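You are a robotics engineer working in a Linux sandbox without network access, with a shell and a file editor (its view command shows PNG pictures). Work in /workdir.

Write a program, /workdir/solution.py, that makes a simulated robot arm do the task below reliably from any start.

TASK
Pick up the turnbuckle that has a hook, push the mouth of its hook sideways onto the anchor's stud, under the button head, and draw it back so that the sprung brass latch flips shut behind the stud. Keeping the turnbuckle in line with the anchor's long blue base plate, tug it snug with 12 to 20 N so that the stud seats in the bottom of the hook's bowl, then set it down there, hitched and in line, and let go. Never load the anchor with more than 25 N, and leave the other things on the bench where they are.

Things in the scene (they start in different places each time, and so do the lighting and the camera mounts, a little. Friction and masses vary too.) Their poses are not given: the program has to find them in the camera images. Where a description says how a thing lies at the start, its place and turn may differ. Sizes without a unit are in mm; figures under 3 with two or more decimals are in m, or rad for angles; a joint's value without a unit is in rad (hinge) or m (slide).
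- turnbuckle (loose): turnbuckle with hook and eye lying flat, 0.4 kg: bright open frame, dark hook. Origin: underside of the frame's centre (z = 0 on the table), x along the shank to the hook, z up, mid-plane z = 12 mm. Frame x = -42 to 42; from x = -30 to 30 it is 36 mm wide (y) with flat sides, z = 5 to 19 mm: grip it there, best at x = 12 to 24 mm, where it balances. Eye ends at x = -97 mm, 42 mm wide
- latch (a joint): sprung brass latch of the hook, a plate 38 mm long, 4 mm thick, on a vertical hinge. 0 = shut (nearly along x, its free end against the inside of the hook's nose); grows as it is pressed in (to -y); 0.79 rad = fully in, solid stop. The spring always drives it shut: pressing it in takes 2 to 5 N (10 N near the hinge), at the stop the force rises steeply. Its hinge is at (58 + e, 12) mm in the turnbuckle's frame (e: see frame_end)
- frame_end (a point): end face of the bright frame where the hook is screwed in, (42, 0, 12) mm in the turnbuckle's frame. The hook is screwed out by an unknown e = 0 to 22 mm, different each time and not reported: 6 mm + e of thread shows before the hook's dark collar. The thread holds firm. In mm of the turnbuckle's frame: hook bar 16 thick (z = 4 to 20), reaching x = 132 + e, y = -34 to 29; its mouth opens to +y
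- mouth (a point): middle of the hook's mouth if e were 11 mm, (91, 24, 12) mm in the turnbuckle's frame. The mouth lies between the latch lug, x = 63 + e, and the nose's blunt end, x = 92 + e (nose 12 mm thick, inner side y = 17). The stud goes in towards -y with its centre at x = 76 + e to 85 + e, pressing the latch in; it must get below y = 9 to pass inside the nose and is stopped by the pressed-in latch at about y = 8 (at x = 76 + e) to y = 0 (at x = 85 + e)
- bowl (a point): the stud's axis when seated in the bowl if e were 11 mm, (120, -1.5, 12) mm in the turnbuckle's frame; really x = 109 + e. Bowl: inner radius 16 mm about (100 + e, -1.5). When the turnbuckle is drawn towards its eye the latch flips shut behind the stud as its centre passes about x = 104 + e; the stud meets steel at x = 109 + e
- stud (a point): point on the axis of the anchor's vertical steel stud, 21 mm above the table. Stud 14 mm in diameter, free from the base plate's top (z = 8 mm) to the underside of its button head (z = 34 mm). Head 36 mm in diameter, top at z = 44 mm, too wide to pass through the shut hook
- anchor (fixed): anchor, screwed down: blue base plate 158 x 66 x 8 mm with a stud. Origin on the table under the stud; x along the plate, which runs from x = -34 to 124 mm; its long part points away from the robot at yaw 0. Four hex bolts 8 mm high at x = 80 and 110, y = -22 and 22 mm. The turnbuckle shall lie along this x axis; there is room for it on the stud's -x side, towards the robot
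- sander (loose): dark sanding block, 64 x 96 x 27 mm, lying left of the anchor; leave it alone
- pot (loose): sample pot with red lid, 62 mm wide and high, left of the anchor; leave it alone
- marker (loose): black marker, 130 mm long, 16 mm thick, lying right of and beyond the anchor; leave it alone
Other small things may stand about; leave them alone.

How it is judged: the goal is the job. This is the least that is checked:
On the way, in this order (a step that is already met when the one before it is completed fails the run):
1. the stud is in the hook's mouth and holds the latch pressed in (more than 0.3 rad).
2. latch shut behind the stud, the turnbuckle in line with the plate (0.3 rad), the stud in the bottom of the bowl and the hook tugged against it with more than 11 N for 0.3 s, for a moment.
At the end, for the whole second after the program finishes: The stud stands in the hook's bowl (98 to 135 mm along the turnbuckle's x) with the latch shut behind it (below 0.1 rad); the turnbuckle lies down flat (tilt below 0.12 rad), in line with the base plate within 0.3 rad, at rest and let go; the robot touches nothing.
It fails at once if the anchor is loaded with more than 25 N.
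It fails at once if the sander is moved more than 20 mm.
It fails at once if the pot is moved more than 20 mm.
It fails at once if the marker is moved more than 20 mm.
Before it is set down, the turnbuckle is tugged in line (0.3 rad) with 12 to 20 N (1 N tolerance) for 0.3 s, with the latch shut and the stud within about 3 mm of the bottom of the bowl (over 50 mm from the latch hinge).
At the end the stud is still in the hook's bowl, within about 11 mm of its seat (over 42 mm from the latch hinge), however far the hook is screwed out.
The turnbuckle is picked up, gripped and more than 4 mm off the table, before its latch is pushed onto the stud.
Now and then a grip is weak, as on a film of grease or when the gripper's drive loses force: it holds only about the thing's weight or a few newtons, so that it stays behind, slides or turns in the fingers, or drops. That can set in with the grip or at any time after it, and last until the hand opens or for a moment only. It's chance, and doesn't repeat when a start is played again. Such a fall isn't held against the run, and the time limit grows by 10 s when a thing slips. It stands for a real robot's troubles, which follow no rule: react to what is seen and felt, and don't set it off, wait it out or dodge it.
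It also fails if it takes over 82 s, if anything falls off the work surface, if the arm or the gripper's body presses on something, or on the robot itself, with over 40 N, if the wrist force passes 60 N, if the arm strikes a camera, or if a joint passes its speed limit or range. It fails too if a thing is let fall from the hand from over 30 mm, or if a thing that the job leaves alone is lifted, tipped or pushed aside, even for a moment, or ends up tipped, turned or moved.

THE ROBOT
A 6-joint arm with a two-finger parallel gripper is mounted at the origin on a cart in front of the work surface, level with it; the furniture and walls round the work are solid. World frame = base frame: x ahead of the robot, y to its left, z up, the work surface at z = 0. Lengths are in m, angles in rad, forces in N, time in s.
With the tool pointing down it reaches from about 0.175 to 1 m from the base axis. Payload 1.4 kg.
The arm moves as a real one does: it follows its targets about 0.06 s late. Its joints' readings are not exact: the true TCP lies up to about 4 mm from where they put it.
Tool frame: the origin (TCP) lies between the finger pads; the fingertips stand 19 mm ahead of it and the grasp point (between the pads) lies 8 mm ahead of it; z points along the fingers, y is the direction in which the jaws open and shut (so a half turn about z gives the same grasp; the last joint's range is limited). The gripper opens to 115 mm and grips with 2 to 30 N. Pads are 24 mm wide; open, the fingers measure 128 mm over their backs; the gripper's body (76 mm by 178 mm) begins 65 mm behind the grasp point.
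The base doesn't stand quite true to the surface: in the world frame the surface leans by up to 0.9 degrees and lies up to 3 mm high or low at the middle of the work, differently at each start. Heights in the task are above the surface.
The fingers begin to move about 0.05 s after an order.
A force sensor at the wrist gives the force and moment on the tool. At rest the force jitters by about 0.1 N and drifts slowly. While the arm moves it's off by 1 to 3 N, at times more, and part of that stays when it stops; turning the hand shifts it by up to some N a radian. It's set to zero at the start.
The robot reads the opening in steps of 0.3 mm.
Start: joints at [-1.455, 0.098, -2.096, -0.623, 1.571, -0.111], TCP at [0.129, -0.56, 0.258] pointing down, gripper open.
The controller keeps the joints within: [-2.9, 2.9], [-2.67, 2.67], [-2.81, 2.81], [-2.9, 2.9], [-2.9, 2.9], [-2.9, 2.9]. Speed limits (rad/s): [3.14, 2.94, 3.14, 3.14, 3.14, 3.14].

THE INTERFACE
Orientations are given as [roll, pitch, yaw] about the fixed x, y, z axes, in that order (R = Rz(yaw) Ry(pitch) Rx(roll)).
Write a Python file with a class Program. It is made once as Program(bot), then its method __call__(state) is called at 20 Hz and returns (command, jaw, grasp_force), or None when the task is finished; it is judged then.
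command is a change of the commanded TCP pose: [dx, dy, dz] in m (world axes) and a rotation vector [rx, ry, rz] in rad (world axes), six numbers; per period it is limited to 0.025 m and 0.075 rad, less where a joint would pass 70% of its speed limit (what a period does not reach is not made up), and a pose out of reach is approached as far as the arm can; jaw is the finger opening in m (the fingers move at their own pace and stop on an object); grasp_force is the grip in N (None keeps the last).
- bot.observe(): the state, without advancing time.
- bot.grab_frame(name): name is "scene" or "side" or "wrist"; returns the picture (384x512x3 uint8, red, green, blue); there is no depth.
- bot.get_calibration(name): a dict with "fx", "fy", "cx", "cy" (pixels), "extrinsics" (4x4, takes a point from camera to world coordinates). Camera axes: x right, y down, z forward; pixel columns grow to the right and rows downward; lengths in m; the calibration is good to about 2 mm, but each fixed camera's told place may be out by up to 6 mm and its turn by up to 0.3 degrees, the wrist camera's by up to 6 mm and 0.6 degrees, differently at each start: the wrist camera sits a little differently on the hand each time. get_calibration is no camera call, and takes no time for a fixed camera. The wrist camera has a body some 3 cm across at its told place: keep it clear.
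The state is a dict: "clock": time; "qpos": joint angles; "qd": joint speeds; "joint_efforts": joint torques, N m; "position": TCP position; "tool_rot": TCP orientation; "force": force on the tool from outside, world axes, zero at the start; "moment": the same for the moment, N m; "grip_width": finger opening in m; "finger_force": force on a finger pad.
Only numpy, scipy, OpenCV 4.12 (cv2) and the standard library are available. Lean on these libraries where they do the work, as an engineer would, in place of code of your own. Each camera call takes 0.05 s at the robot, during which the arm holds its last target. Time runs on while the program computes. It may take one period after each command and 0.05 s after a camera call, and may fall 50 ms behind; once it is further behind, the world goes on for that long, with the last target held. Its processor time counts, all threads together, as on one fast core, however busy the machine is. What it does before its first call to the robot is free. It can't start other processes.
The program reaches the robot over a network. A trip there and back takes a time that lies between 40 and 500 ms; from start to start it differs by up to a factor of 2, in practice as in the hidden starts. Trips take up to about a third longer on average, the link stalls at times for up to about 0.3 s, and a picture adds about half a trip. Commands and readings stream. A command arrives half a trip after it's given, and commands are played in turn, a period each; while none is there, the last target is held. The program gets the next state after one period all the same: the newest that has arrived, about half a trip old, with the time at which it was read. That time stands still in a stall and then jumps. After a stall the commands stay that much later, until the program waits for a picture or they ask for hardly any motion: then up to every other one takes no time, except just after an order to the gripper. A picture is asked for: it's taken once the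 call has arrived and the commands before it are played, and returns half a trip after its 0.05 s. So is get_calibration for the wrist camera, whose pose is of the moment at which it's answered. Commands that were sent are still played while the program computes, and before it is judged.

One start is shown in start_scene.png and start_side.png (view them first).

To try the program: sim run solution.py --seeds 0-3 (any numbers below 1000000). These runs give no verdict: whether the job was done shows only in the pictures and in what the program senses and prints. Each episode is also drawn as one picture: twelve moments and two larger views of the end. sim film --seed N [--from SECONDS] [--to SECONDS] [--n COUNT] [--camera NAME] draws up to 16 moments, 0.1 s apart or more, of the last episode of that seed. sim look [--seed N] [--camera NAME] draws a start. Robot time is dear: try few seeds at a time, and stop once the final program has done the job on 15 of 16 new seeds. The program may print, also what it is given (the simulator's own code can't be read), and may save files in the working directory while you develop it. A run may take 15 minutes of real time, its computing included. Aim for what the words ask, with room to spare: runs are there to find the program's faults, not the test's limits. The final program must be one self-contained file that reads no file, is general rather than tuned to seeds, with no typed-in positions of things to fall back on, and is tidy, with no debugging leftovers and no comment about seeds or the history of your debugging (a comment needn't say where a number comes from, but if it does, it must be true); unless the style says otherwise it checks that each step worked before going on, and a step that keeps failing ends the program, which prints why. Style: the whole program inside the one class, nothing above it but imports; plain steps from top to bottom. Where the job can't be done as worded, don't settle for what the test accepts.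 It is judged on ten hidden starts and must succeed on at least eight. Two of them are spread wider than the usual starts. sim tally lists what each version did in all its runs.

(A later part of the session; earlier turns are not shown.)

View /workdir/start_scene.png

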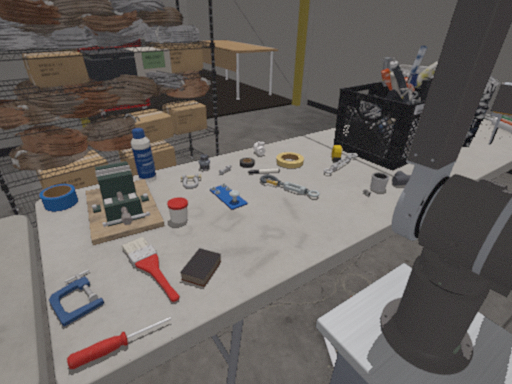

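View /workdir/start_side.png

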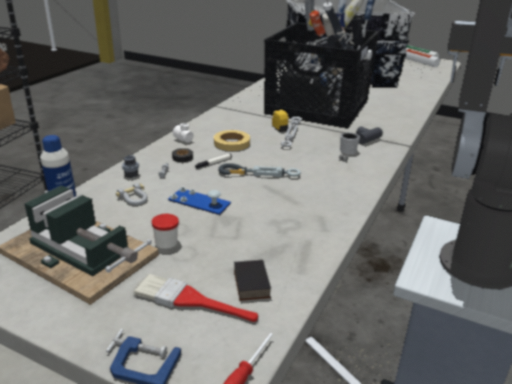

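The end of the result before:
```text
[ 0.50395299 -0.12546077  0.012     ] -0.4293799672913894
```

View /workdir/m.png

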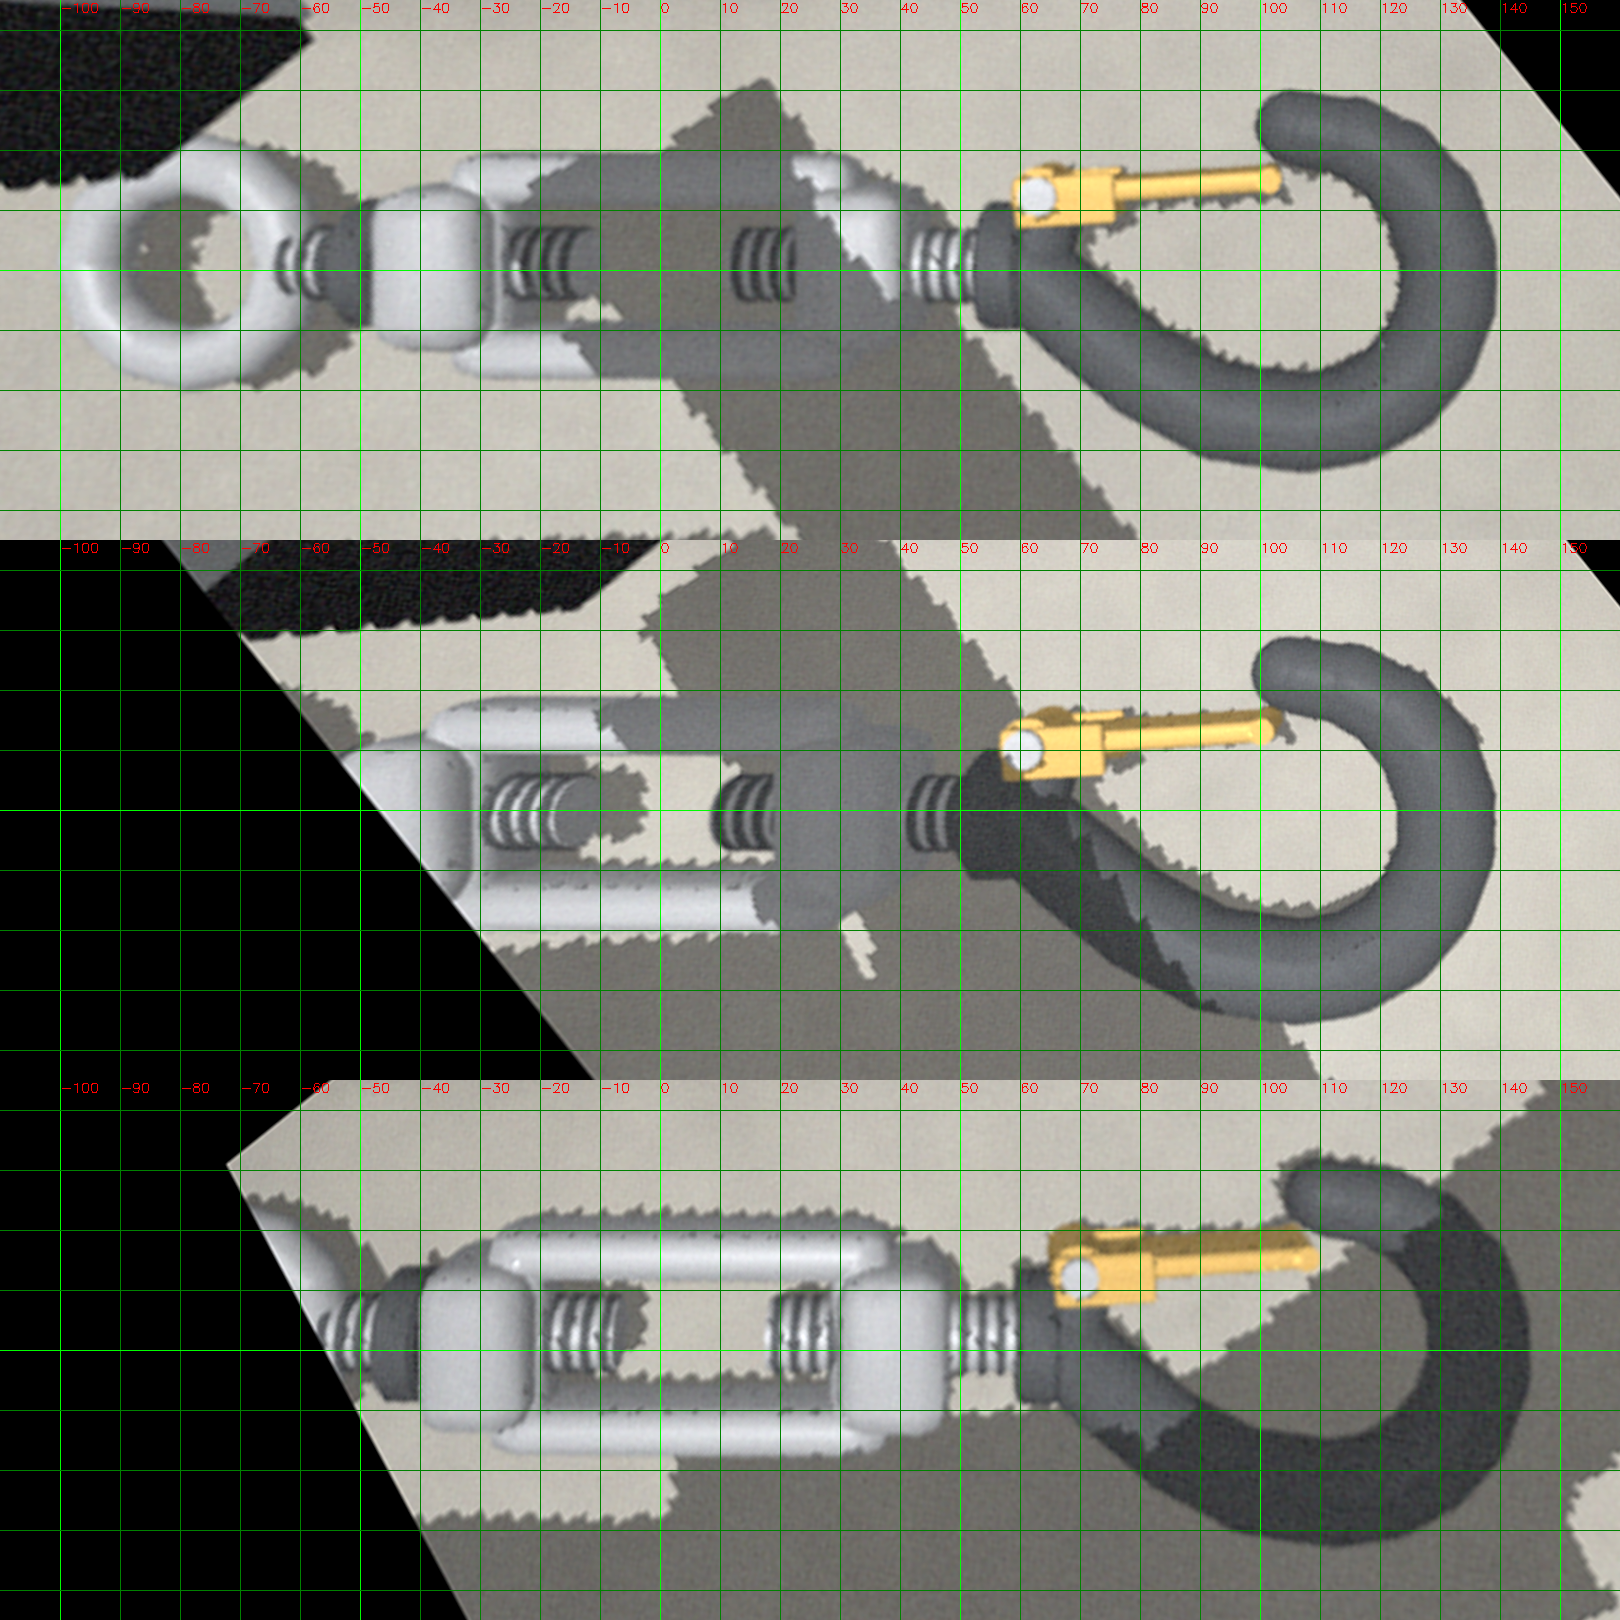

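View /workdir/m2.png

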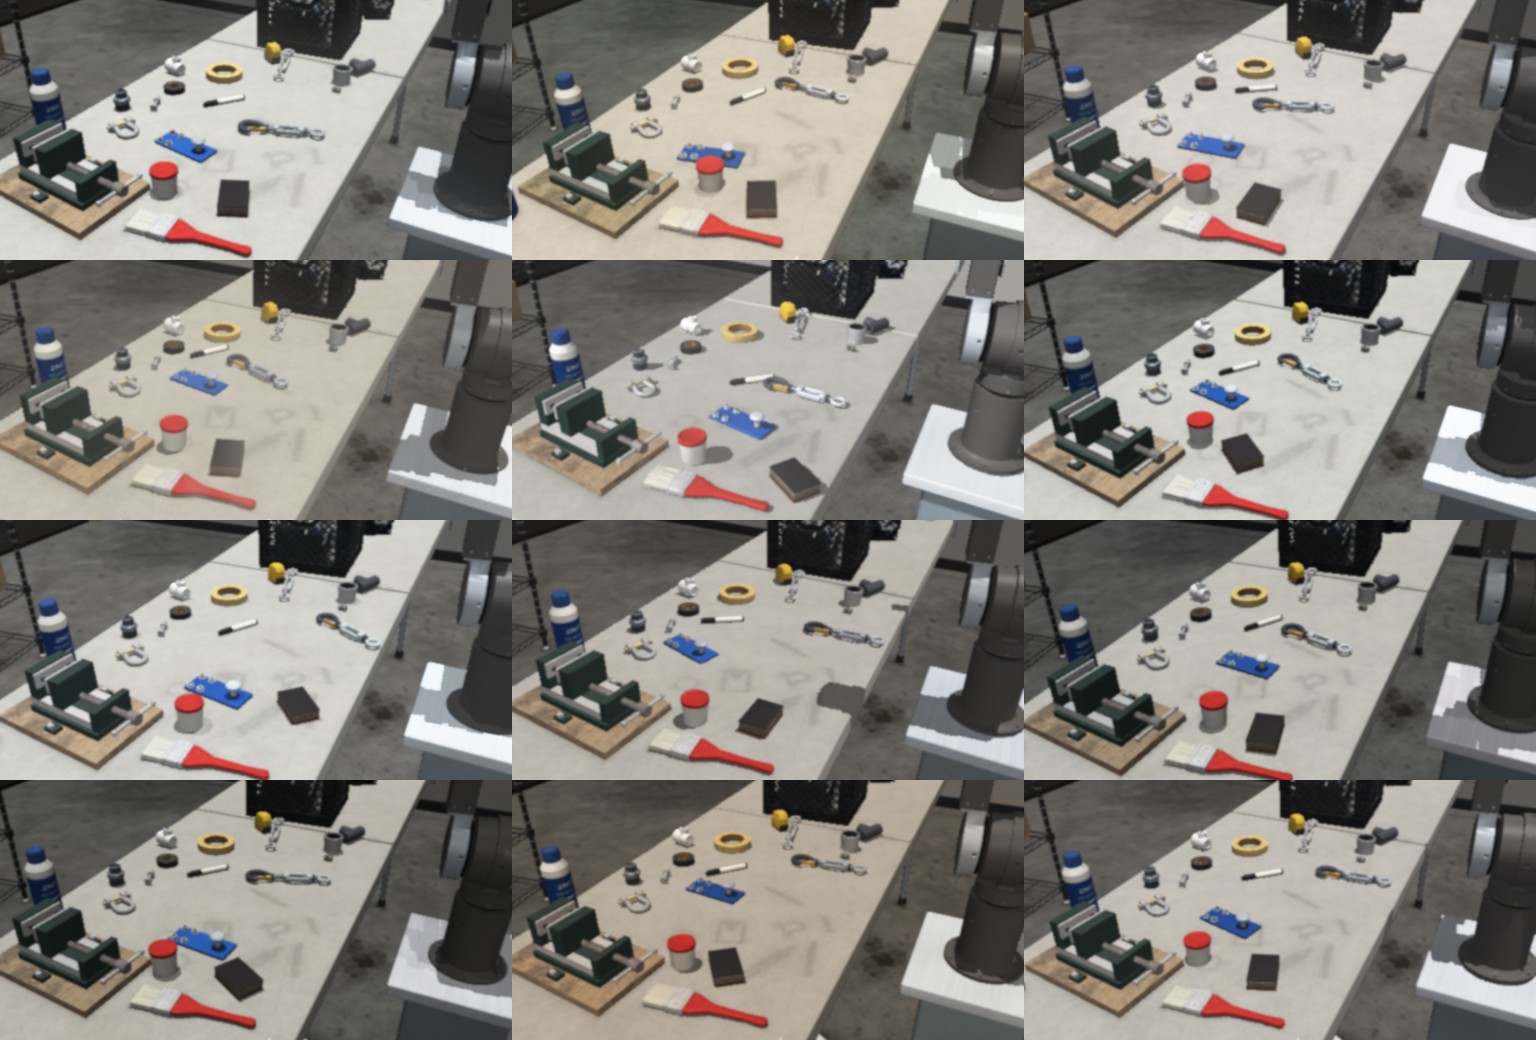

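```bash
cd /workdir; cat > probe.py <<'E'
import numpy as np, cv2, pickle, time, os
from scipy.spatial.transform import Rotation as Ro
class Program:
    def __init__(s,bot):
        s.bot=bot; s.g=s.run(); s.out=[]; s.log=[]
    def __call__(s,st):
        s.st=st; s.log.append(st)
        return next(s.g,None)
    def move(s,p,yaw,v=0.3,w=1.0):
        p=np.array(p,float);R=Ro.from_euler('xyz',[np.pi,0,yaw])
        d=p-s.p; r=(R*s.R.inv()).as_rotvec()
        n=int(max(np.linalg.norm(d)/v,np.linalg.norm(r)/w,0.3)*20*1.57)+1
        u=np.linspace(0,1,n+1);f=np.diff(u**3*(10-15*u+6*u*u))
        for k in f: yield np.r_[d*k,r*k],0.115,10
        s.p=p;s.R=R
        for i in range(5): yield np.zeros(6),0.115,10
    def snap(s):
        t=s.st['clock']
        im=s.bot.grab_frame('wrist');st=s.bot.observe();c=s.bot.get_calibration('wrist')
        s.out.append((im,c,st)); print(t,st['clock'],st['position']-s.p,c['fx'])
        return im,c
    def run(s):
        np.set_printoptions(precision=4,suppress=True)
        s.p=np.array(s.st['position']);s.R=Ro.from_euler('xyz',s.st['tool_rot'])
        yield from s.move([0.6,-0.08,0.45],0); im,c=s.snap()
        f=cv2.GaussianBlur(im.astype(np.float32),(0,0),1)+1;ch=np.log(f[...,2]/f[...,0]);ch-=np.median(ch)
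        n,lab,stt,cen=cv2.connectedComponentsWithStats(((ch>0.5)&(f[...,2]>40)).astype(np.uint8))
        u,v=cen[1+np.argmax(stt[1:,4])];E=c['extrinsics'];r=E[:3,:3]@np.array([(u-c['cx'])/c['fx'],(v-c['cy'])/c['fy'],1]);a=E[:3,3]-r*E[2,3]/r[2]
        yield from s.move([0.52,-0.2,0.2],0); s.snap()
        yield from s.move([a[0]-0.05,a[1]-0.03,0.1],0); s.snap()
        pickle.dump((s.out,s.log),open('data/q%d.pkl'%len([f for f in os.listdir('data') if f[0]=='q']),'wb'))
E
for s in 8 17 11; do sim run probe.py --seeds $s; done; python3 -c "
import pickle,numpy as np,cv2
rows=[]
for q in range(3):
  o,l=pickle.load(open(f'data/q{q}.pkl','rb'));a=[];b=[]
  for im,c,st in o:
    f=cv2.GaussianBlur(im.astype(np.float32),(0,0),1)+1
    ch=np.log(f[...,2]/f[...,0]);print(np.median(ch));ch-=np.median(ch)
    a.append(im[...,::-1]);b.append(cv2.cvtColor(np.clip(80+ch*700,0,255).astype(np.uint8),cv2.COLOR_GRAY2BGR))
  rows.append(np.hstack([a[0]]+b))
cv2.imwrite('m.png',np.vstack(rows))"
```

View /workdir/m.png

```text
seed 8: ran (10.17 s)
  peaks (forces smoothed over 0.04 s; joint_speed as a share of its limit): {'wrist_N': 2.63, 'joint_speed': 0.24}
  printed:
    3.8917 4.1417 [-0.0002 -0.0003  0.0005] 411.7464742539357
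    6.0333 6.2333 [-0.     -0.0002  0.0007] 411.7464742539357
    8.5167 8.725 [-0.0001 -0.0004  0.0007] 411.7464742539357
seed 8 drawn, picture: /workdir/pics/film_3_8.png
1 run
seed 17: ran (9.42 s)
  peaks (forces smoothed over 0.04 s; joint_speed as a share of its limit): {'wrist_N': 0.82, 'joint_speed': 0.24}
  printed:
    3.9083 4.0917 [-0.0001 -0.0002  0.0005] 411.7464742539357
    5.925 6.275 [-0.     -0.0001  0.0007] 411.7464742539357
    7.8083 7.9917 [ 0.0003 -0.0002  0.0015] 411.7464742539357
seed 17 drawn, picture: /workdir/pics/film_4_17.png
1 run
seed 11: ran (9.97 s)
  peaks (forces smoothed over 0.04 s; joint_speed as a share of its limit): {'wrist_N': 0.64, 'joint_speed': 0.24}
  printed:
    3.9 4.125 [-0.0001 -0.0002  0.0005] 411.7464742539357
    6.025 6.225 [-0.     -0.0001  0.0007] 411.7464742539357
    8.325 8.525 [-0.     -0.      0.0008] 411.7464742539357
seed 11 drawn, picture: /workdir/pics/film_5_11.png
1 run
-0.16489437
-0.16500533
-0.16674381
-0.1554842
-0.15546349
-0.1546236
-0.097174734
-0.09704986
-0.09858915
```

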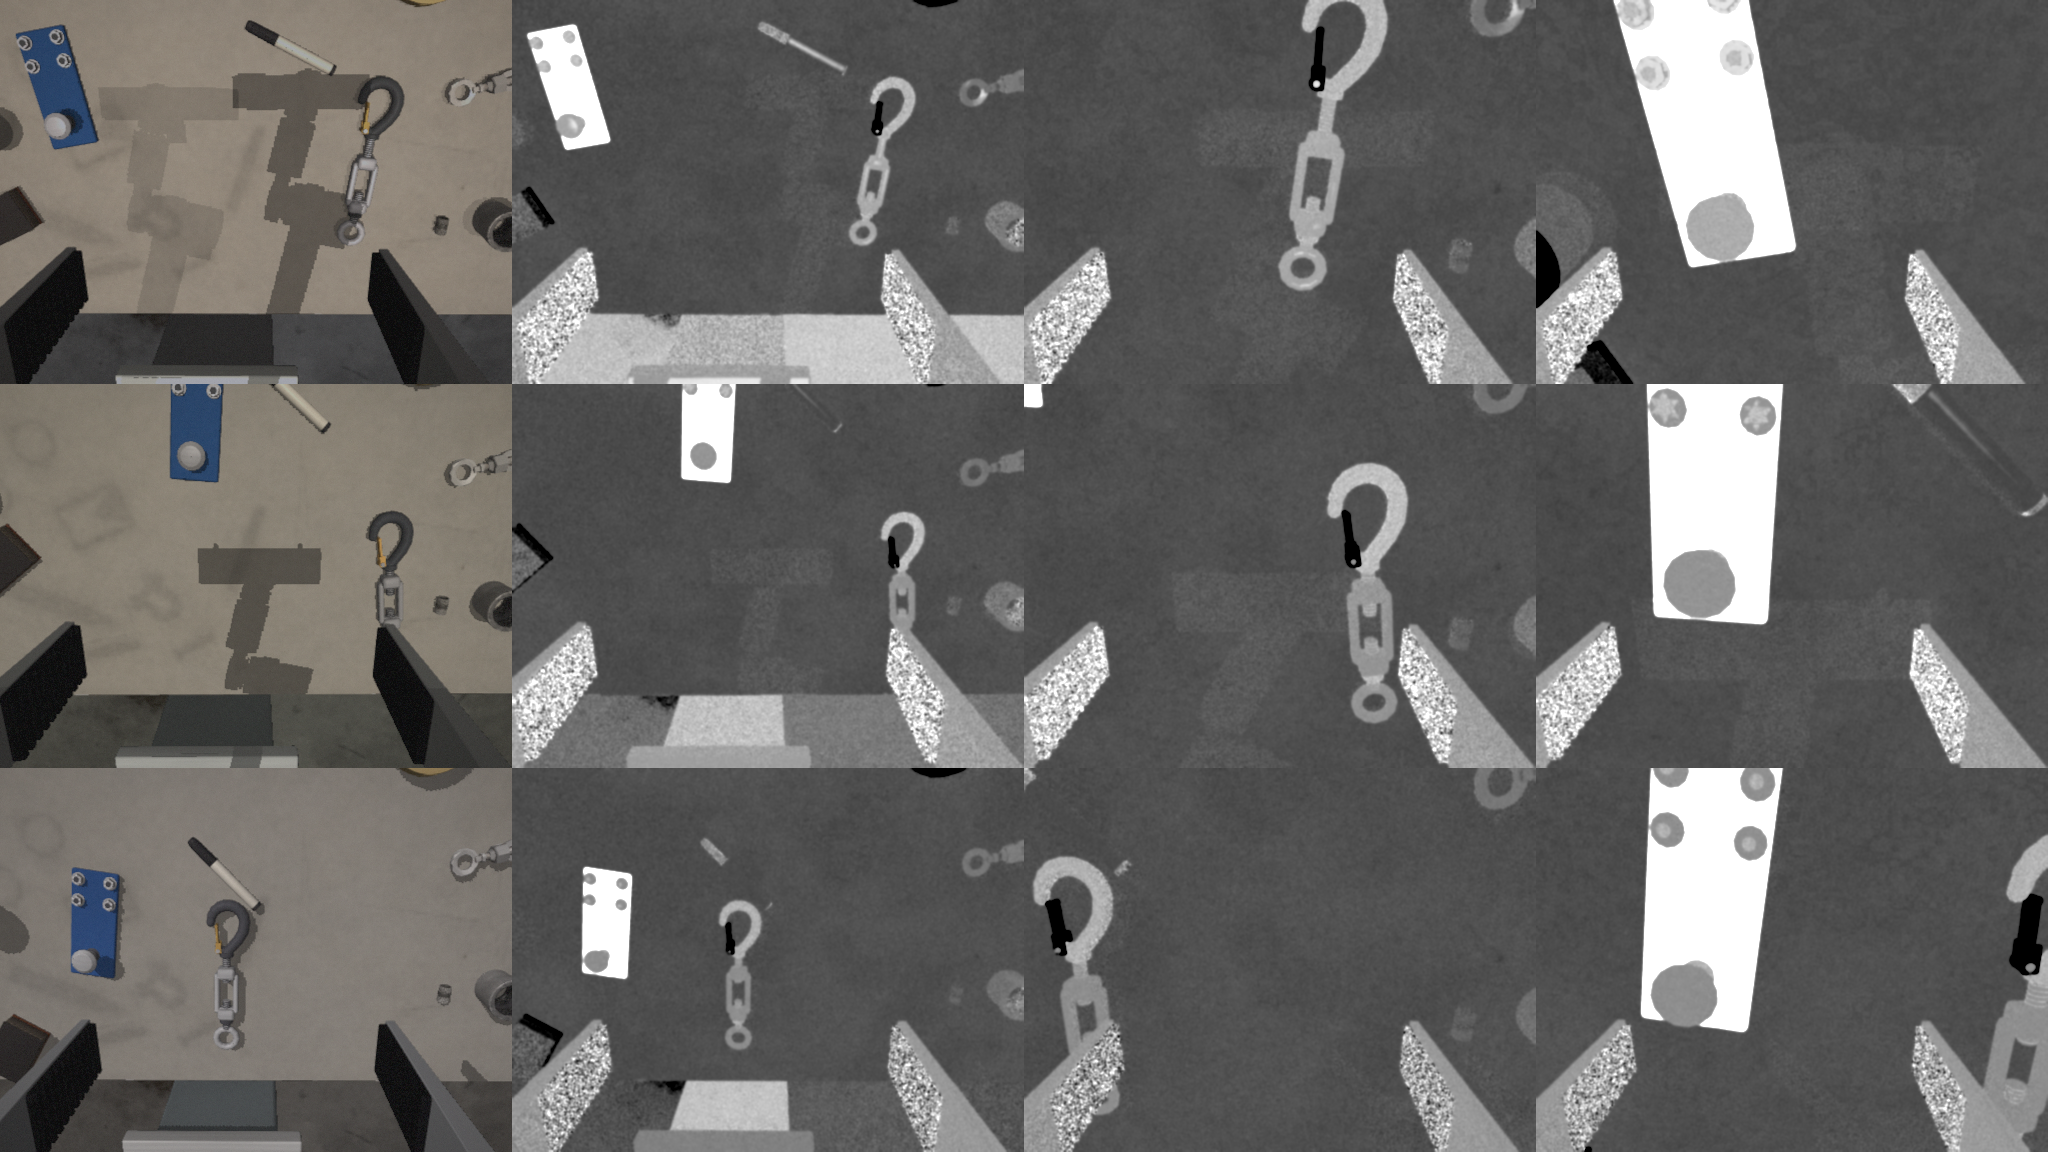

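```bash
cd /workdir; cat > solution.py <<'E'
import cv2
import numpy as np
from scipy.interpolate import CubicSpline
from scipy.spatial.transform import Rotation


class Program:
    """Hitches the turnbuckle's hook on the anchor's stud, tugs it snug and sets it down.

    Poses are 4x4 matrices in m. The "hook frame" is the turnbuckle's frame moved
    along x by the screwed-out length e, so that the hook's figures do not depend on e.
    Hook and stud are measured in the same wrist picture, so that the errors of the
    camera's mount and of the arm cancel. A step that fails raises RuntimeError; the
    turnbuckle is then put down, found again and gripped anew.
    """

    PERIOD = 0.05
    TRIES = 5

    # Hand poses (x, y, z) from which the bench is searched, one after the other.
    LOOKOUTS = ((0.67, -0.07, 0.48), (0.58, -0.2, 0.48), (0.72, 0.12, 0.45), (0.52, 0.1, 0.48))

    # The hook bar's centre line in the hook frame: x, y, radius in mm.
    HOOK_BAR = ((60, -3.5, 8), (71.4, -14.8, 8), (83.2, -22.5, 8), (100, -25.5, 8), (117, -18.5, 8),
                (124, -1.5, 8), (117.5, 14.5, 7.3), (108, 21.5, 6.5), (98, 23, 6))
    HINGE = np.array([0.058, 0.012])
    HOOK_MID, STUD_MID = 0.012, 0.021

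    # The stud's way through the hook, in the hook frame.
    CLEAR = np.array([0.080, 0.066])
    FRONT = np.array([0.080, 0.038])
    MOUTH = np.array([0.080, 0.014])
    PRESSED = np.array([0.085, 0.007])
    BOWL = np.array([0.100, -0.0015])
    SEAT = np.array([0.109, -0.0015])

    FINGERTIP = 0.019
    WIDE, NARROW, FRAME_WIDTH = 0.115, 0.066, 0.036
    GRIP = 30.0
    CARRY_HEIGHT = 0.06
    TUG, TUG_LOW, TUG_HIGH = 16.0, 13.5, 18.5
    PUSH_LIMIT = 13.0

    def __init__(self, bot):
        cv2.setNumThreads(1)
        self.bot = bot
        self.build_models()
        self.state = bot.observe()
        self.target = self.hand()
        self.jaw = self.WIDE
        self.lens = bot.get_calibration("wrist")
        self.mount = np.linalg.inv(self.hand()) @ np.array(self.lens["extrinsics"])
        self.anchor = self.hook = self.in_hand = None
        self.screw = 0.0
        self.steps = self.job()

    def __call__(self, state):
        self.fresh = state["clock"] > self.state["clock"]
        self.state = state
        return next(self.steps, None)

    # ---------------------------------------------------------------- the job
    def job(self):
        yield

    # ---------------------------------------------------------------- geometry

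    @staticmethod
    def pose(place=(0, 0, 0), yaw=0.0, pitch=0.0, roll=0.0):
        matrix = np.eye(4)
        matrix[:3, :3] = Rotation.from_euler("xyz", [roll, pitch, yaw]).as_matrix()
        matrix[:3, 3] = place
        return matrix

    @staticmethod
    def apply(pose, points):
        return np.asarray(points) @ pose[:3, :3].T + pose[:3, 3]

    @staticmethod
    def yaw(pose):
        return np.arctan2(pose[1, 0], pose[0, 0])

    def hand(self):
        return self.pose(self.state["position"], *self.state["tool_rot"][::-1])

    # ---------------------------------------------------------------- seeing

    def build_models(self):
        """Outlines for the fine fit and a chain of discs for the search.

        An outline row is x, y, z, half height, edge radius (m), the outward normal's
        x and y, and a flag: for the turnbuckle "part of the body, which lies e behind
        the hook frame", for the anchor "part of the blue plate".
        """
        def rows(xy, z, half, radius, normal, flag):
            table = np.zeros((len(xy), 8))
            table[:, :2], table[:, 2], table[:, 3], table[:, 4] = xy, z, half, radius
            table[:, :5] /= 1000
            table[:, 5:7], table[:, 7] = normal, flag
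            return table

        def arc(start, stop, count):
            angle = np.radians(np.linspace(start, stop, count))
            return np.c_[np.cos(angle), np.sin(angle)]

        curve = CubicSpline(np.arange(len(self.HOOK_BAR)), self.HOOK_BAR)
        along = np.linspace(0, len(self.HOOK_BAR) - 1, 49)
        bar, heading = curve(along), curve(along, 1)[:, :2]
        outward = heading[:, ::-1] * [1, -1] / np.linalg.norm(heading, axis=1)[:, None]
        eye, head = arc(45, 315, 24), arc(0, 354, 60)
        self.hook_outline = np.vstack(
            [rows(bar[1:, :2], 12, 0, bar[1:, 2], outward[1:], 0),
             rows(bar[7:-4, :2], 12, 0, bar[7:-4, 2], -outward[7:-4], 0),
             rows(np.tile(bar[-1, :2], (6, 1)), 12, 0, bar[-1, 2], arc(105, 205, 6), 0)]
            + [rows(16 * eye - [76, 0], 12, 0, 5, side * eye, 1) for side in (1, -1)]
            + [rows(np.linspace((-26, 13.5 * side), (26, 13.5 * side), 14), 12, 2.5, 4.5, (0, side), 1)
               for side in (1, -1)])
        self.anchor_outline = np.vstack(
            [rows(16 * head, 38, 2, 2, head, 0)]
            + [rows(np.linspace((-28, 32 * side), (118, 32 * side), 45), 4, 3, 1, (0, side), 1) for side in (1, -1)]
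            + [rows(np.linspace((x, -27), (x, 27), 18), 4, 3, 1, (side, 0), 1) for x, side in ((-33, -1), (123, 1))])

        body = [np.c_[16 * arc(0, 345, 24) - [76, 0], np.full(24, 5)]]
        for side in (1, -1):
            body += [np.linspace((-30, 13.5 * side, 4.5), (30, 13.5 * side, 4.5), 20),
                     np.linspace((33 * side, -6, 9), (33 * side, 6, 9), 3),
                     np.linspace((20 * side, 0, 6), (60 * side, 0, 6), 10)]
        self.hook_discs = np.vstack([bar, (52, 0, 9)]) / 1000
        self.body_discs = np.vstack(body) / 1000
        self.latch_discs = np.linspace((58, 12, 5), (94, 15, 3), 12) / 1000

    def look(self):
        """Takes a wrist picture and sorts its pixels by their ratio of blue to red.

        Unlike brightness, that ratio is the same in the arm's shadow: steel is a
        little bluer than the bench, the plate much bluer, brass much redder.
        """
        picture = self.bot.grab_frame("wrist")
        self.state = self.bot.observe()
        hand, lens = self.hand(), self.lens
        camera = hand @ self.mount
        self.eye = camera[:3, 3]
        self.projection = (np.array([[lens["fx"], 0, lens["cx"]], [0, lens["fy"], lens["cy"]], [0, 0, 1]])
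                           @ np.linalg.inv(camera)[:3])

        self.seen = np.ones(picture.shape[:2], np.uint8)
        half = self.state["grip_width"] / 2
        for side in (1, -1):
            corners = [(x, side * y, z) for x in (-0.019, 0.019) for y in (half - 0.007, half + 0.016)
                       for z in (-0.05, self.FINGERTIP + 0.002)]
            cv2.fillConvexPoly(self.seen, cv2.convexHull(self.project(self.apply(hand, corners)).astype(np.int32)), 0)

        smooth = cv2.GaussianBlur(picture.astype(np.float32), (0, 0), 0.8) + 1
        tint = np.log(smooth[..., 2] / smooth[..., 0])
        grey = tint[(self.seen > 0) & (np.abs(tint) < 0.45)]
        tint -= np.median(grey[::7])
        self.blue = np.clip((tint - 0.25) / 0.6, 0, 1)
        self.steel = np.clip(tint / 0.13, 0, 1) - self.blue
        self.brass = np.clip((-tint - 0.2) / 0.4, 0, 1)

    def project(self, points):
        pixels = points @ self.projection[:, :3].T + self.projection[:, 3]
        return (pixels[..., :2] / pixels[..., 2:]).astype(np.float32)

    def from_above(self, image, frame, step, reach):
        """The image as it lies in the x-y plane of a frame; columns run along x, rows along y."""
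        to_plane = np.array([[step, 0, -reach * step], [0, step, -reach * step], [0, 0, 0], [0, 0, 1]])
        return cv2.warpPerspective(image * self.seen, self.projection @ frame @ to_plane, (2 * reach + 1,) * 2,
                                   flags=cv2.INTER_LINEAR | cv2.WARP_INVERSE_MAP)

    def view_centre(self):
        ray = (self.hand() @ self.mount)[:3, 2]
        return (self.eye - ray * self.eye[2] / ray[2])[:2]

    def find_anchor(self):
        """A blue patch of the plate's size; the biggest gap in it is the stud's head."""
        step, reach = 0.002, 250
        centre = self.view_centre()
        blue = self.from_above(self.blue, self.pose((*centre, 0.006)), step, reach) > 0.5
        for contour in cv2.findContours(blue.astype(np.uint8), cv2.RETR_EXTERNAL, cv2.CHAIN_APPROX_SIMPLE)[0]:
            middle, sides, angle = cv2.minAreaRect(contour)
            if np.abs(np.sort(sides) * step - (0.066, 0.158)).max() > 0.012:
                continue
            plate = cv2.fillConvexPoly(np.zeros(blue.shape, np.uint8), cv2.convexHull(contour), 1)
            gap = cv2.minMaxLoc(cv2.distanceTransform(plate * ~blue, cv2.DIST_L2, 3))[3]
            yaw = np.radians(angle + 90 * (sides[0] < sides[1]))
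            if np.subtract(gap, middle) @ (np.cos(yaw), np.sin(yaw)) > 0:
                yaw += np.pi
            guess = self.pose((*(centre + (np.array(middle) - reach) * step), 0), yaw) @ self.pose((-0.045, 0, 0))
            anchor, share = self.fit_anchor(guess, 0.008)
            if share > 0.6:
                return anchor
        return None

    def find_hook(self):
        """Matches the turnbuckle's shape and its brass latch, first coarsely, then finely."""
        place = self.view_centre()
        span = 0.85 * self.eye[2]
        yaw = 0.0
        for step, turns, screws in ((0.004, np.radians(np.arange(0, 360, 6)), (0.011,)),
                                    (0.002, np.radians(np.arange(-6, 7, 2)), np.linspace(0.001, 0.021, 6))):
            reach, size = int(max(span, 0.17) / step), int(0.148 / step)
            frame = self.pose((*place, self.HOOK_MID))
            image = cv2.merge([self.from_above(layer, frame, step, reach) for layer in (self.steel, self.brass)])
            matches = []
            for turn in yaw + turns:
                for screw in screws:
                    scores = cv2.matchTemplate(image, self.template(turn, screw, step, size), cv2.TM_CCORR)
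                    _, score, _, corner = cv2.minMaxLoc(scores)
                    matches.append((score, corner, turn, screw))
            score, corner, yaw, screw = max(matches)
            place, span = place + (np.array(corner) + size - reach) * step, 0
        self.score = score
        if score < 0.4:
            return None
        guess = self.pose((*place, 0), yaw) @ self.pose((screw - 0.02, 0, 0))
        hook, self.screw, share = self.fit_hook(guess, screw, 0.008, lying=True)
        return hook if share > 0.55 else None

    def template(self, yaw, screw, step, size):
        """Weights that reward steel and brass where the turnbuckle has them and not round about."""
        turn = self.pose(yaw=yaw)[:2, :2]
        layers = []
        for discs, weight in ((np.vstack([self.hook_discs + (screw, 0, 0), self.body_discs]), 0.75),
                              (self.latch_discs + (screw, 0, 0), 0.25)):
            shape = np.zeros((2 * size + 1,) * 2, np.uint8)
            centres = np.rint(16 * ((discs[:, :2] - (0.02, 0)) @ turn.T / step + size)).astype(int)
            for centre, radius in zip(centres.tolist(), (16 * (discs[:, 2] / step - 0.4)).astype(int).tolist()):
                cv2.circle(shape, centre, radius, 1, -1, shift=4)
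            rim = cv2.dilate(shape, np.ones((2 * round(0.008 / step) + 1,) * 2)) - shape
            layers.append((weight * (shape / shape.sum() - rim / rim.sum())).astype(np.float32))
        return cv2.merge(layers)

    def uncovered(self, pose, discs, heights, margin=0.003):
        """The mask of what is seen, less the part that a chain of level discs covers."""
        mask = self.seen.copy()
        for height in heights:
            centres = self.apply(pose, np.c_[discs[:, :2], np.full(len(discs), height)])
            radii = (discs[:, 2] + margin) * self.lens["fx"] / np.linalg.norm(centres - self.eye, axis=1)
            for centre, radius in zip(self.project(centres).astype(int).tolist(), radii.astype(int).tolist()):
                cv2.circle(mask, centre, radius, 0, -1)
        return mask

    def fit_anchor(self, guess, reach):
        mask = self.seen
        if self.hook is not None:
            mask = self.uncovered(self.hook, np.vstack([self.hook_discs, self.latch_discs]), [self.HOOK_MID])
        leeway = (0.01, 0.01, 0.006, 1e-6, 0.05, 1e-6)
        anchor, _, share = self.fit(guess, self.anchor_outline, 0.0, mask, leeway, reach)
        return anchor, share

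    def fit_hook(self, guess, screw, reach, lying):
        mask = self.seen
        if self.anchor is not None:
            mask = self.uncovered(self.anchor, np.array([[0, 0, 0.018]]), (0.034, 0.042))
        leeway = (0.01, 0.01, 0.006, 1e-6, 0.1, 0.01 if lying else 1e-6)
        return self.fit(guess, self.hook_outline, screw, mask, leeway, reach)

    def fit(self, pose, outline, screw, mask, leeway, reach):
        """Moves an outline onto the picture's edges (robust Gauss-Newton).

        leeway holds the expected error of x, y, z, pitch, yaw and e. Returns the pose,
        e and the share of the outline's visible points that lie on an edge.
        """
        flag = outline[:, 7] > 0
        is_anchor = outline is self.anchor_outline
        slides, blue = flag & (not is_anchor), flag & is_anchor
        leeway, moved = np.array(leeway), np.zeros(6)
        for span in (reach, reach / 2, 0.002, 0.002):
            core = self.apply(pose, outline[:, :3] - np.outer(slides, (screw, 0, 0)))
            normal = outline[:, 5:7] @ pose[:3, :2].T
            across = np.cross(np.cross(pose[:3, 2], normal), core - self.eye)
            across *= (np.sign(np.sum(across * normal, 1)) / np.linalg.norm(across, axis=1))[:, None]
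            rim = core + across * outline[:, 4:5] + np.outer(np.sign(across[:, 2]) * outline[:, 3], pose[:3, 2])

            pixel = np.linalg.norm(core.mean(0) - self.eye) / self.lens["fx"]
            count = int(2 * max(span / pixel, 2.5))
            offsets = np.arange(-count - 6, count + 7) * pixel / 2
            spots = self.project(rim[:, None] + offsets[:, None] * across[:, None])
            profile = np.where(blue[:, None], cv2.remap(self.blue, spots, None, cv2.INTER_LINEAR),
                               cv2.remap(self.steel, spots, None, cv2.INTER_LINEAR))
            free = cv2.remap(mask, spots, None, cv2.INTER_NEAREST) > 0
            kernel = np.array([[1, 2, 3, 4, 4, 3, 0, -3, -4, -4, -3, -2, -1]]) / 17
            fall = cv2.filter2D(profile, -1, kernel)[:, 6:-6] * free[:, 6:-6]
            visible = free[:, count:count + 13].all(1)
            found = visible & (fall.max(1) > 0.3)
            peak = np.maximum(fall - 0.85 * fall.max(1, keepdims=True), 0) + 1e-9
            peak *= np.abs(np.arange(fall.shape[1]) - fall.argmax(1)[:, None]) <= 3
            error = peak @ offsets[6:-6] / peak.sum(1)

            pivot = core[~flag].mean(0)
            lever = np.cross(rim - pivot, across)
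            slope = np.c_[across, lever @ pose[:3, 1], lever[:, 2], -(across @ pose[:3, 0]) * slides]
            change = np.zeros(6)
            for scale in np.geomspace(span, pixel, 5):
                weight = found / np.hypot(1, (error - slope @ change) / scale) / (2 * pixel)
                change = np.linalg.lstsq(np.vstack([slope * weight[:, None], np.diag(1 / leeway)]),
                                         np.r_[error * weight, -moved / leeway], rcond=None)[0]
            shift = np.eye(4)
            shift[:3, :3] = Rotation.from_rotvec(change[3] * pose[:3, 1] + (0, 0, change[4])).as_matrix()
            shift[:3, 3] = pivot + change[:3] - shift[:3, :3] @ pivot
            pose, screw, moved = shift @ pose, screw + change[5], moved + change
        agree = found & (np.abs(error - slope @ change) < max(1.5 * pixel, 0.001))
        self.dbg = (rim, across, error - slope @ change, found, visible)
        return pose, screw, agree.sum() / max(visible.sum(), 40)
E
cat > off.py <<'E'
import pickle,numpy as np,cv2,time,glob,sys
from solution import Program
np.set_printoptions(precision=1,suppress=True,linewidth=200)
class Bot:
    def __init__(s,x): s.im,s.c,s.st=x
    def observe(s): return s.st
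    def get_calibration(s,n): return s.c
    def grab_frame(s,n): return s.im
def draw(P,im):
    rim,ac,err,found,vis=P.dbg
    for p,f,v,e in zip(P.project(rim),found,vis,err):
        cv2.circle(im,(int(p[0]*16),int(p[1]*16)),14,((0,255,0) if abs(e)<.001 else (0,255,255)) if f else (0,0,255) if v else (255,0,255),-1,shift=4)
if __name__=='__main__':
  fr=pickle.load(open('data/p1.pkl','rb'))[0][2:]
  for q in sorted(glob.glob('data/q*')): fr+=pickle.load(open(q,'rb'))[0]
  ims=[];E=[];A=[]
  for x in fr:
    P=Program(Bot(x));t=time.process_time();P.look();t0=time.process_time();im=x[0][...,::-1].copy();im[P.seen==0]//=2
    a=P.find_anchor();t1=time.process_time()
    if a is not None: draw(P,im);print('   anchor',a[:3,3]*1e3,round(P.yaw(a),3));A.append(np.where(P.dbg[3],P.dbg[2],np.nan)) if P.eye[2]<.3 else 0
    h=P.find_hook();t2=time.process_time()
    print(len(ims),'score %.2f'%P.score,'t %.3f %.3f %.3f'%(t0-t,t1-t0,t2-t1), None if h is None else (h[:3,3]*1e3,round(P.yaw(h),3),round(P.screw*1e3,1)))
    if h is not None: draw(P,im);E.append(np.where(P.dbg[3],P.dbg[2],np.nan)) if P.eye[2]<.4 else 0
    ims.append(im)
  print(np.nanmean(E,0)*1e3)
  cv2.imwrite('m.png',np.vstack([np.hstack(ims[i:i+4]) for i in (0,4,8,12)]))
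E
python3 off.py
```

View /workdir/m.png

```text
   anchor [575.1 141.9  -0.8] 0.219
0 score 0.62 t 0.005 0.009 0.264 (array([ 510.4, -125.9,   -1.5]), np.float64(-0.435), np.float64(6.9))
1 score 0.65 t 0.003 0.003 0.184 (array([ 511.1, -127.4,    1.2]), np.float64(-0.435), np.float64(7.9))
2 score 0.18 t 0.002 0.003 0.165 None
3 score 0.18 t 0.002 0.003 0.177 None
4 score 0.22 t 0.002 0.003 0.186 None
   anchor [576.3 138.    4.1] 0.209
5 score 0.08 t 0.002 0.008 0.176 None
6 score 0.02 t 0.003 0.003 0.163 None
   anchor [594.  176.1  -6.9] 0.181
7 score 0.68 t 0.003 0.008 0.307 (array([ 525.5, -244.1,   -0.5]), np.float64(-0.125), np.float64(21.6))
8 score 0.66 t 0.003 0.003 0.207 (array([ 525.6, -242.5,   -0.8]), np.float64(-0.129), np.float64(23.1))
   anchor [591.1 176.9  -3.9] 0.171
9 score 0.12 t 0.002 0.007 0.171 None
10 score 0.52 t 0.003 0.004 0.309 (array([ 456.4, -288.2,   -2.2]), np.float64(0.108), np.float64(5.0))
11 score 0.60 t 0.003 0.004 0.207 (array([ 456. , -286.9,   -0.5]), np.float64(0.11), np.float64(4.3))
12 score 0.09 t 0.003 0.004 0.175 None
   anchor [496.8 156.1 -12.7] -0.151
13 score 0.61 t 0.003 0.007 0.306 (array([449.9, -44.1,  -5. ]), np.float64(-0.028), np.float64(9.6))
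14 score 0.28 t 0.003 0.003 0.199 None
15 score 0.09 t 0.002 0.003 0.168 None
[ 0.8  0.8  0.5  0.2  0.1 -0.2 -0.1 -0.3 -0.6 -0.7 -0.6 -0.4 -0.1 -0.4 -0.6 -0.6 -0.5 -0.1 -0.2 -0.   0.1 -0.3 -0.  -0.4 -0.5 -0.2 -0.6 -0.5 -0.5 -0.4 -0.   0.1  0.2  0.8  0.4  0.2  0.1  0.2 -0.4
 -0.6 -0.2 -0.  -0.1 -0.7 -0.5 -0.1 -0.  -0.  -0.8 -0.4 -0.2 -0.1 -0.1 -0.4 -0.3  0.   0.1  0.1  0.1 -0.2 -0.3 -0.2 -0.2 -0.2 -0.1 -0.  -0.  -0.2  0.  -0.1 -0.1 -0.1 -0.2 -0.1 -0.2 -0.3 -0.4 -0.2
 -0.1 -0.   0.1  0.2  0.2  0.3  0.2 -0.1  0.1  0.   0.1 -0.1 -0.1 -0.4 -0.4 -0.  -0.  -0.2  0.2 -0.4 -0.2  0.3 -0.2  0.2 -0.2  0.2  0.1  0.   0.4 -0.2 -0.1  0.1 -0.4  0.2 -0.3  0.   0.2 -0.1  0.3
  0.3  0.3  0.3  0.2  0.3  0.4  0.2  0.3  0.1  0.3  0.1  0.1  0.3  0.1  0.2  0.2  0.3  0.4  0.3  0.4  0.3  0.3  0.4  0.2  0.3  0.3  0.1  0.3  0.2  0.2  0.3  0.1  0.3  0.3  0.3  0.4  0.3  0.3  0.4
  0.3  0.5  0.4  0.2  0.2  0.3  0.4  0.4  0.3  0.4  0.3  0.3]
```

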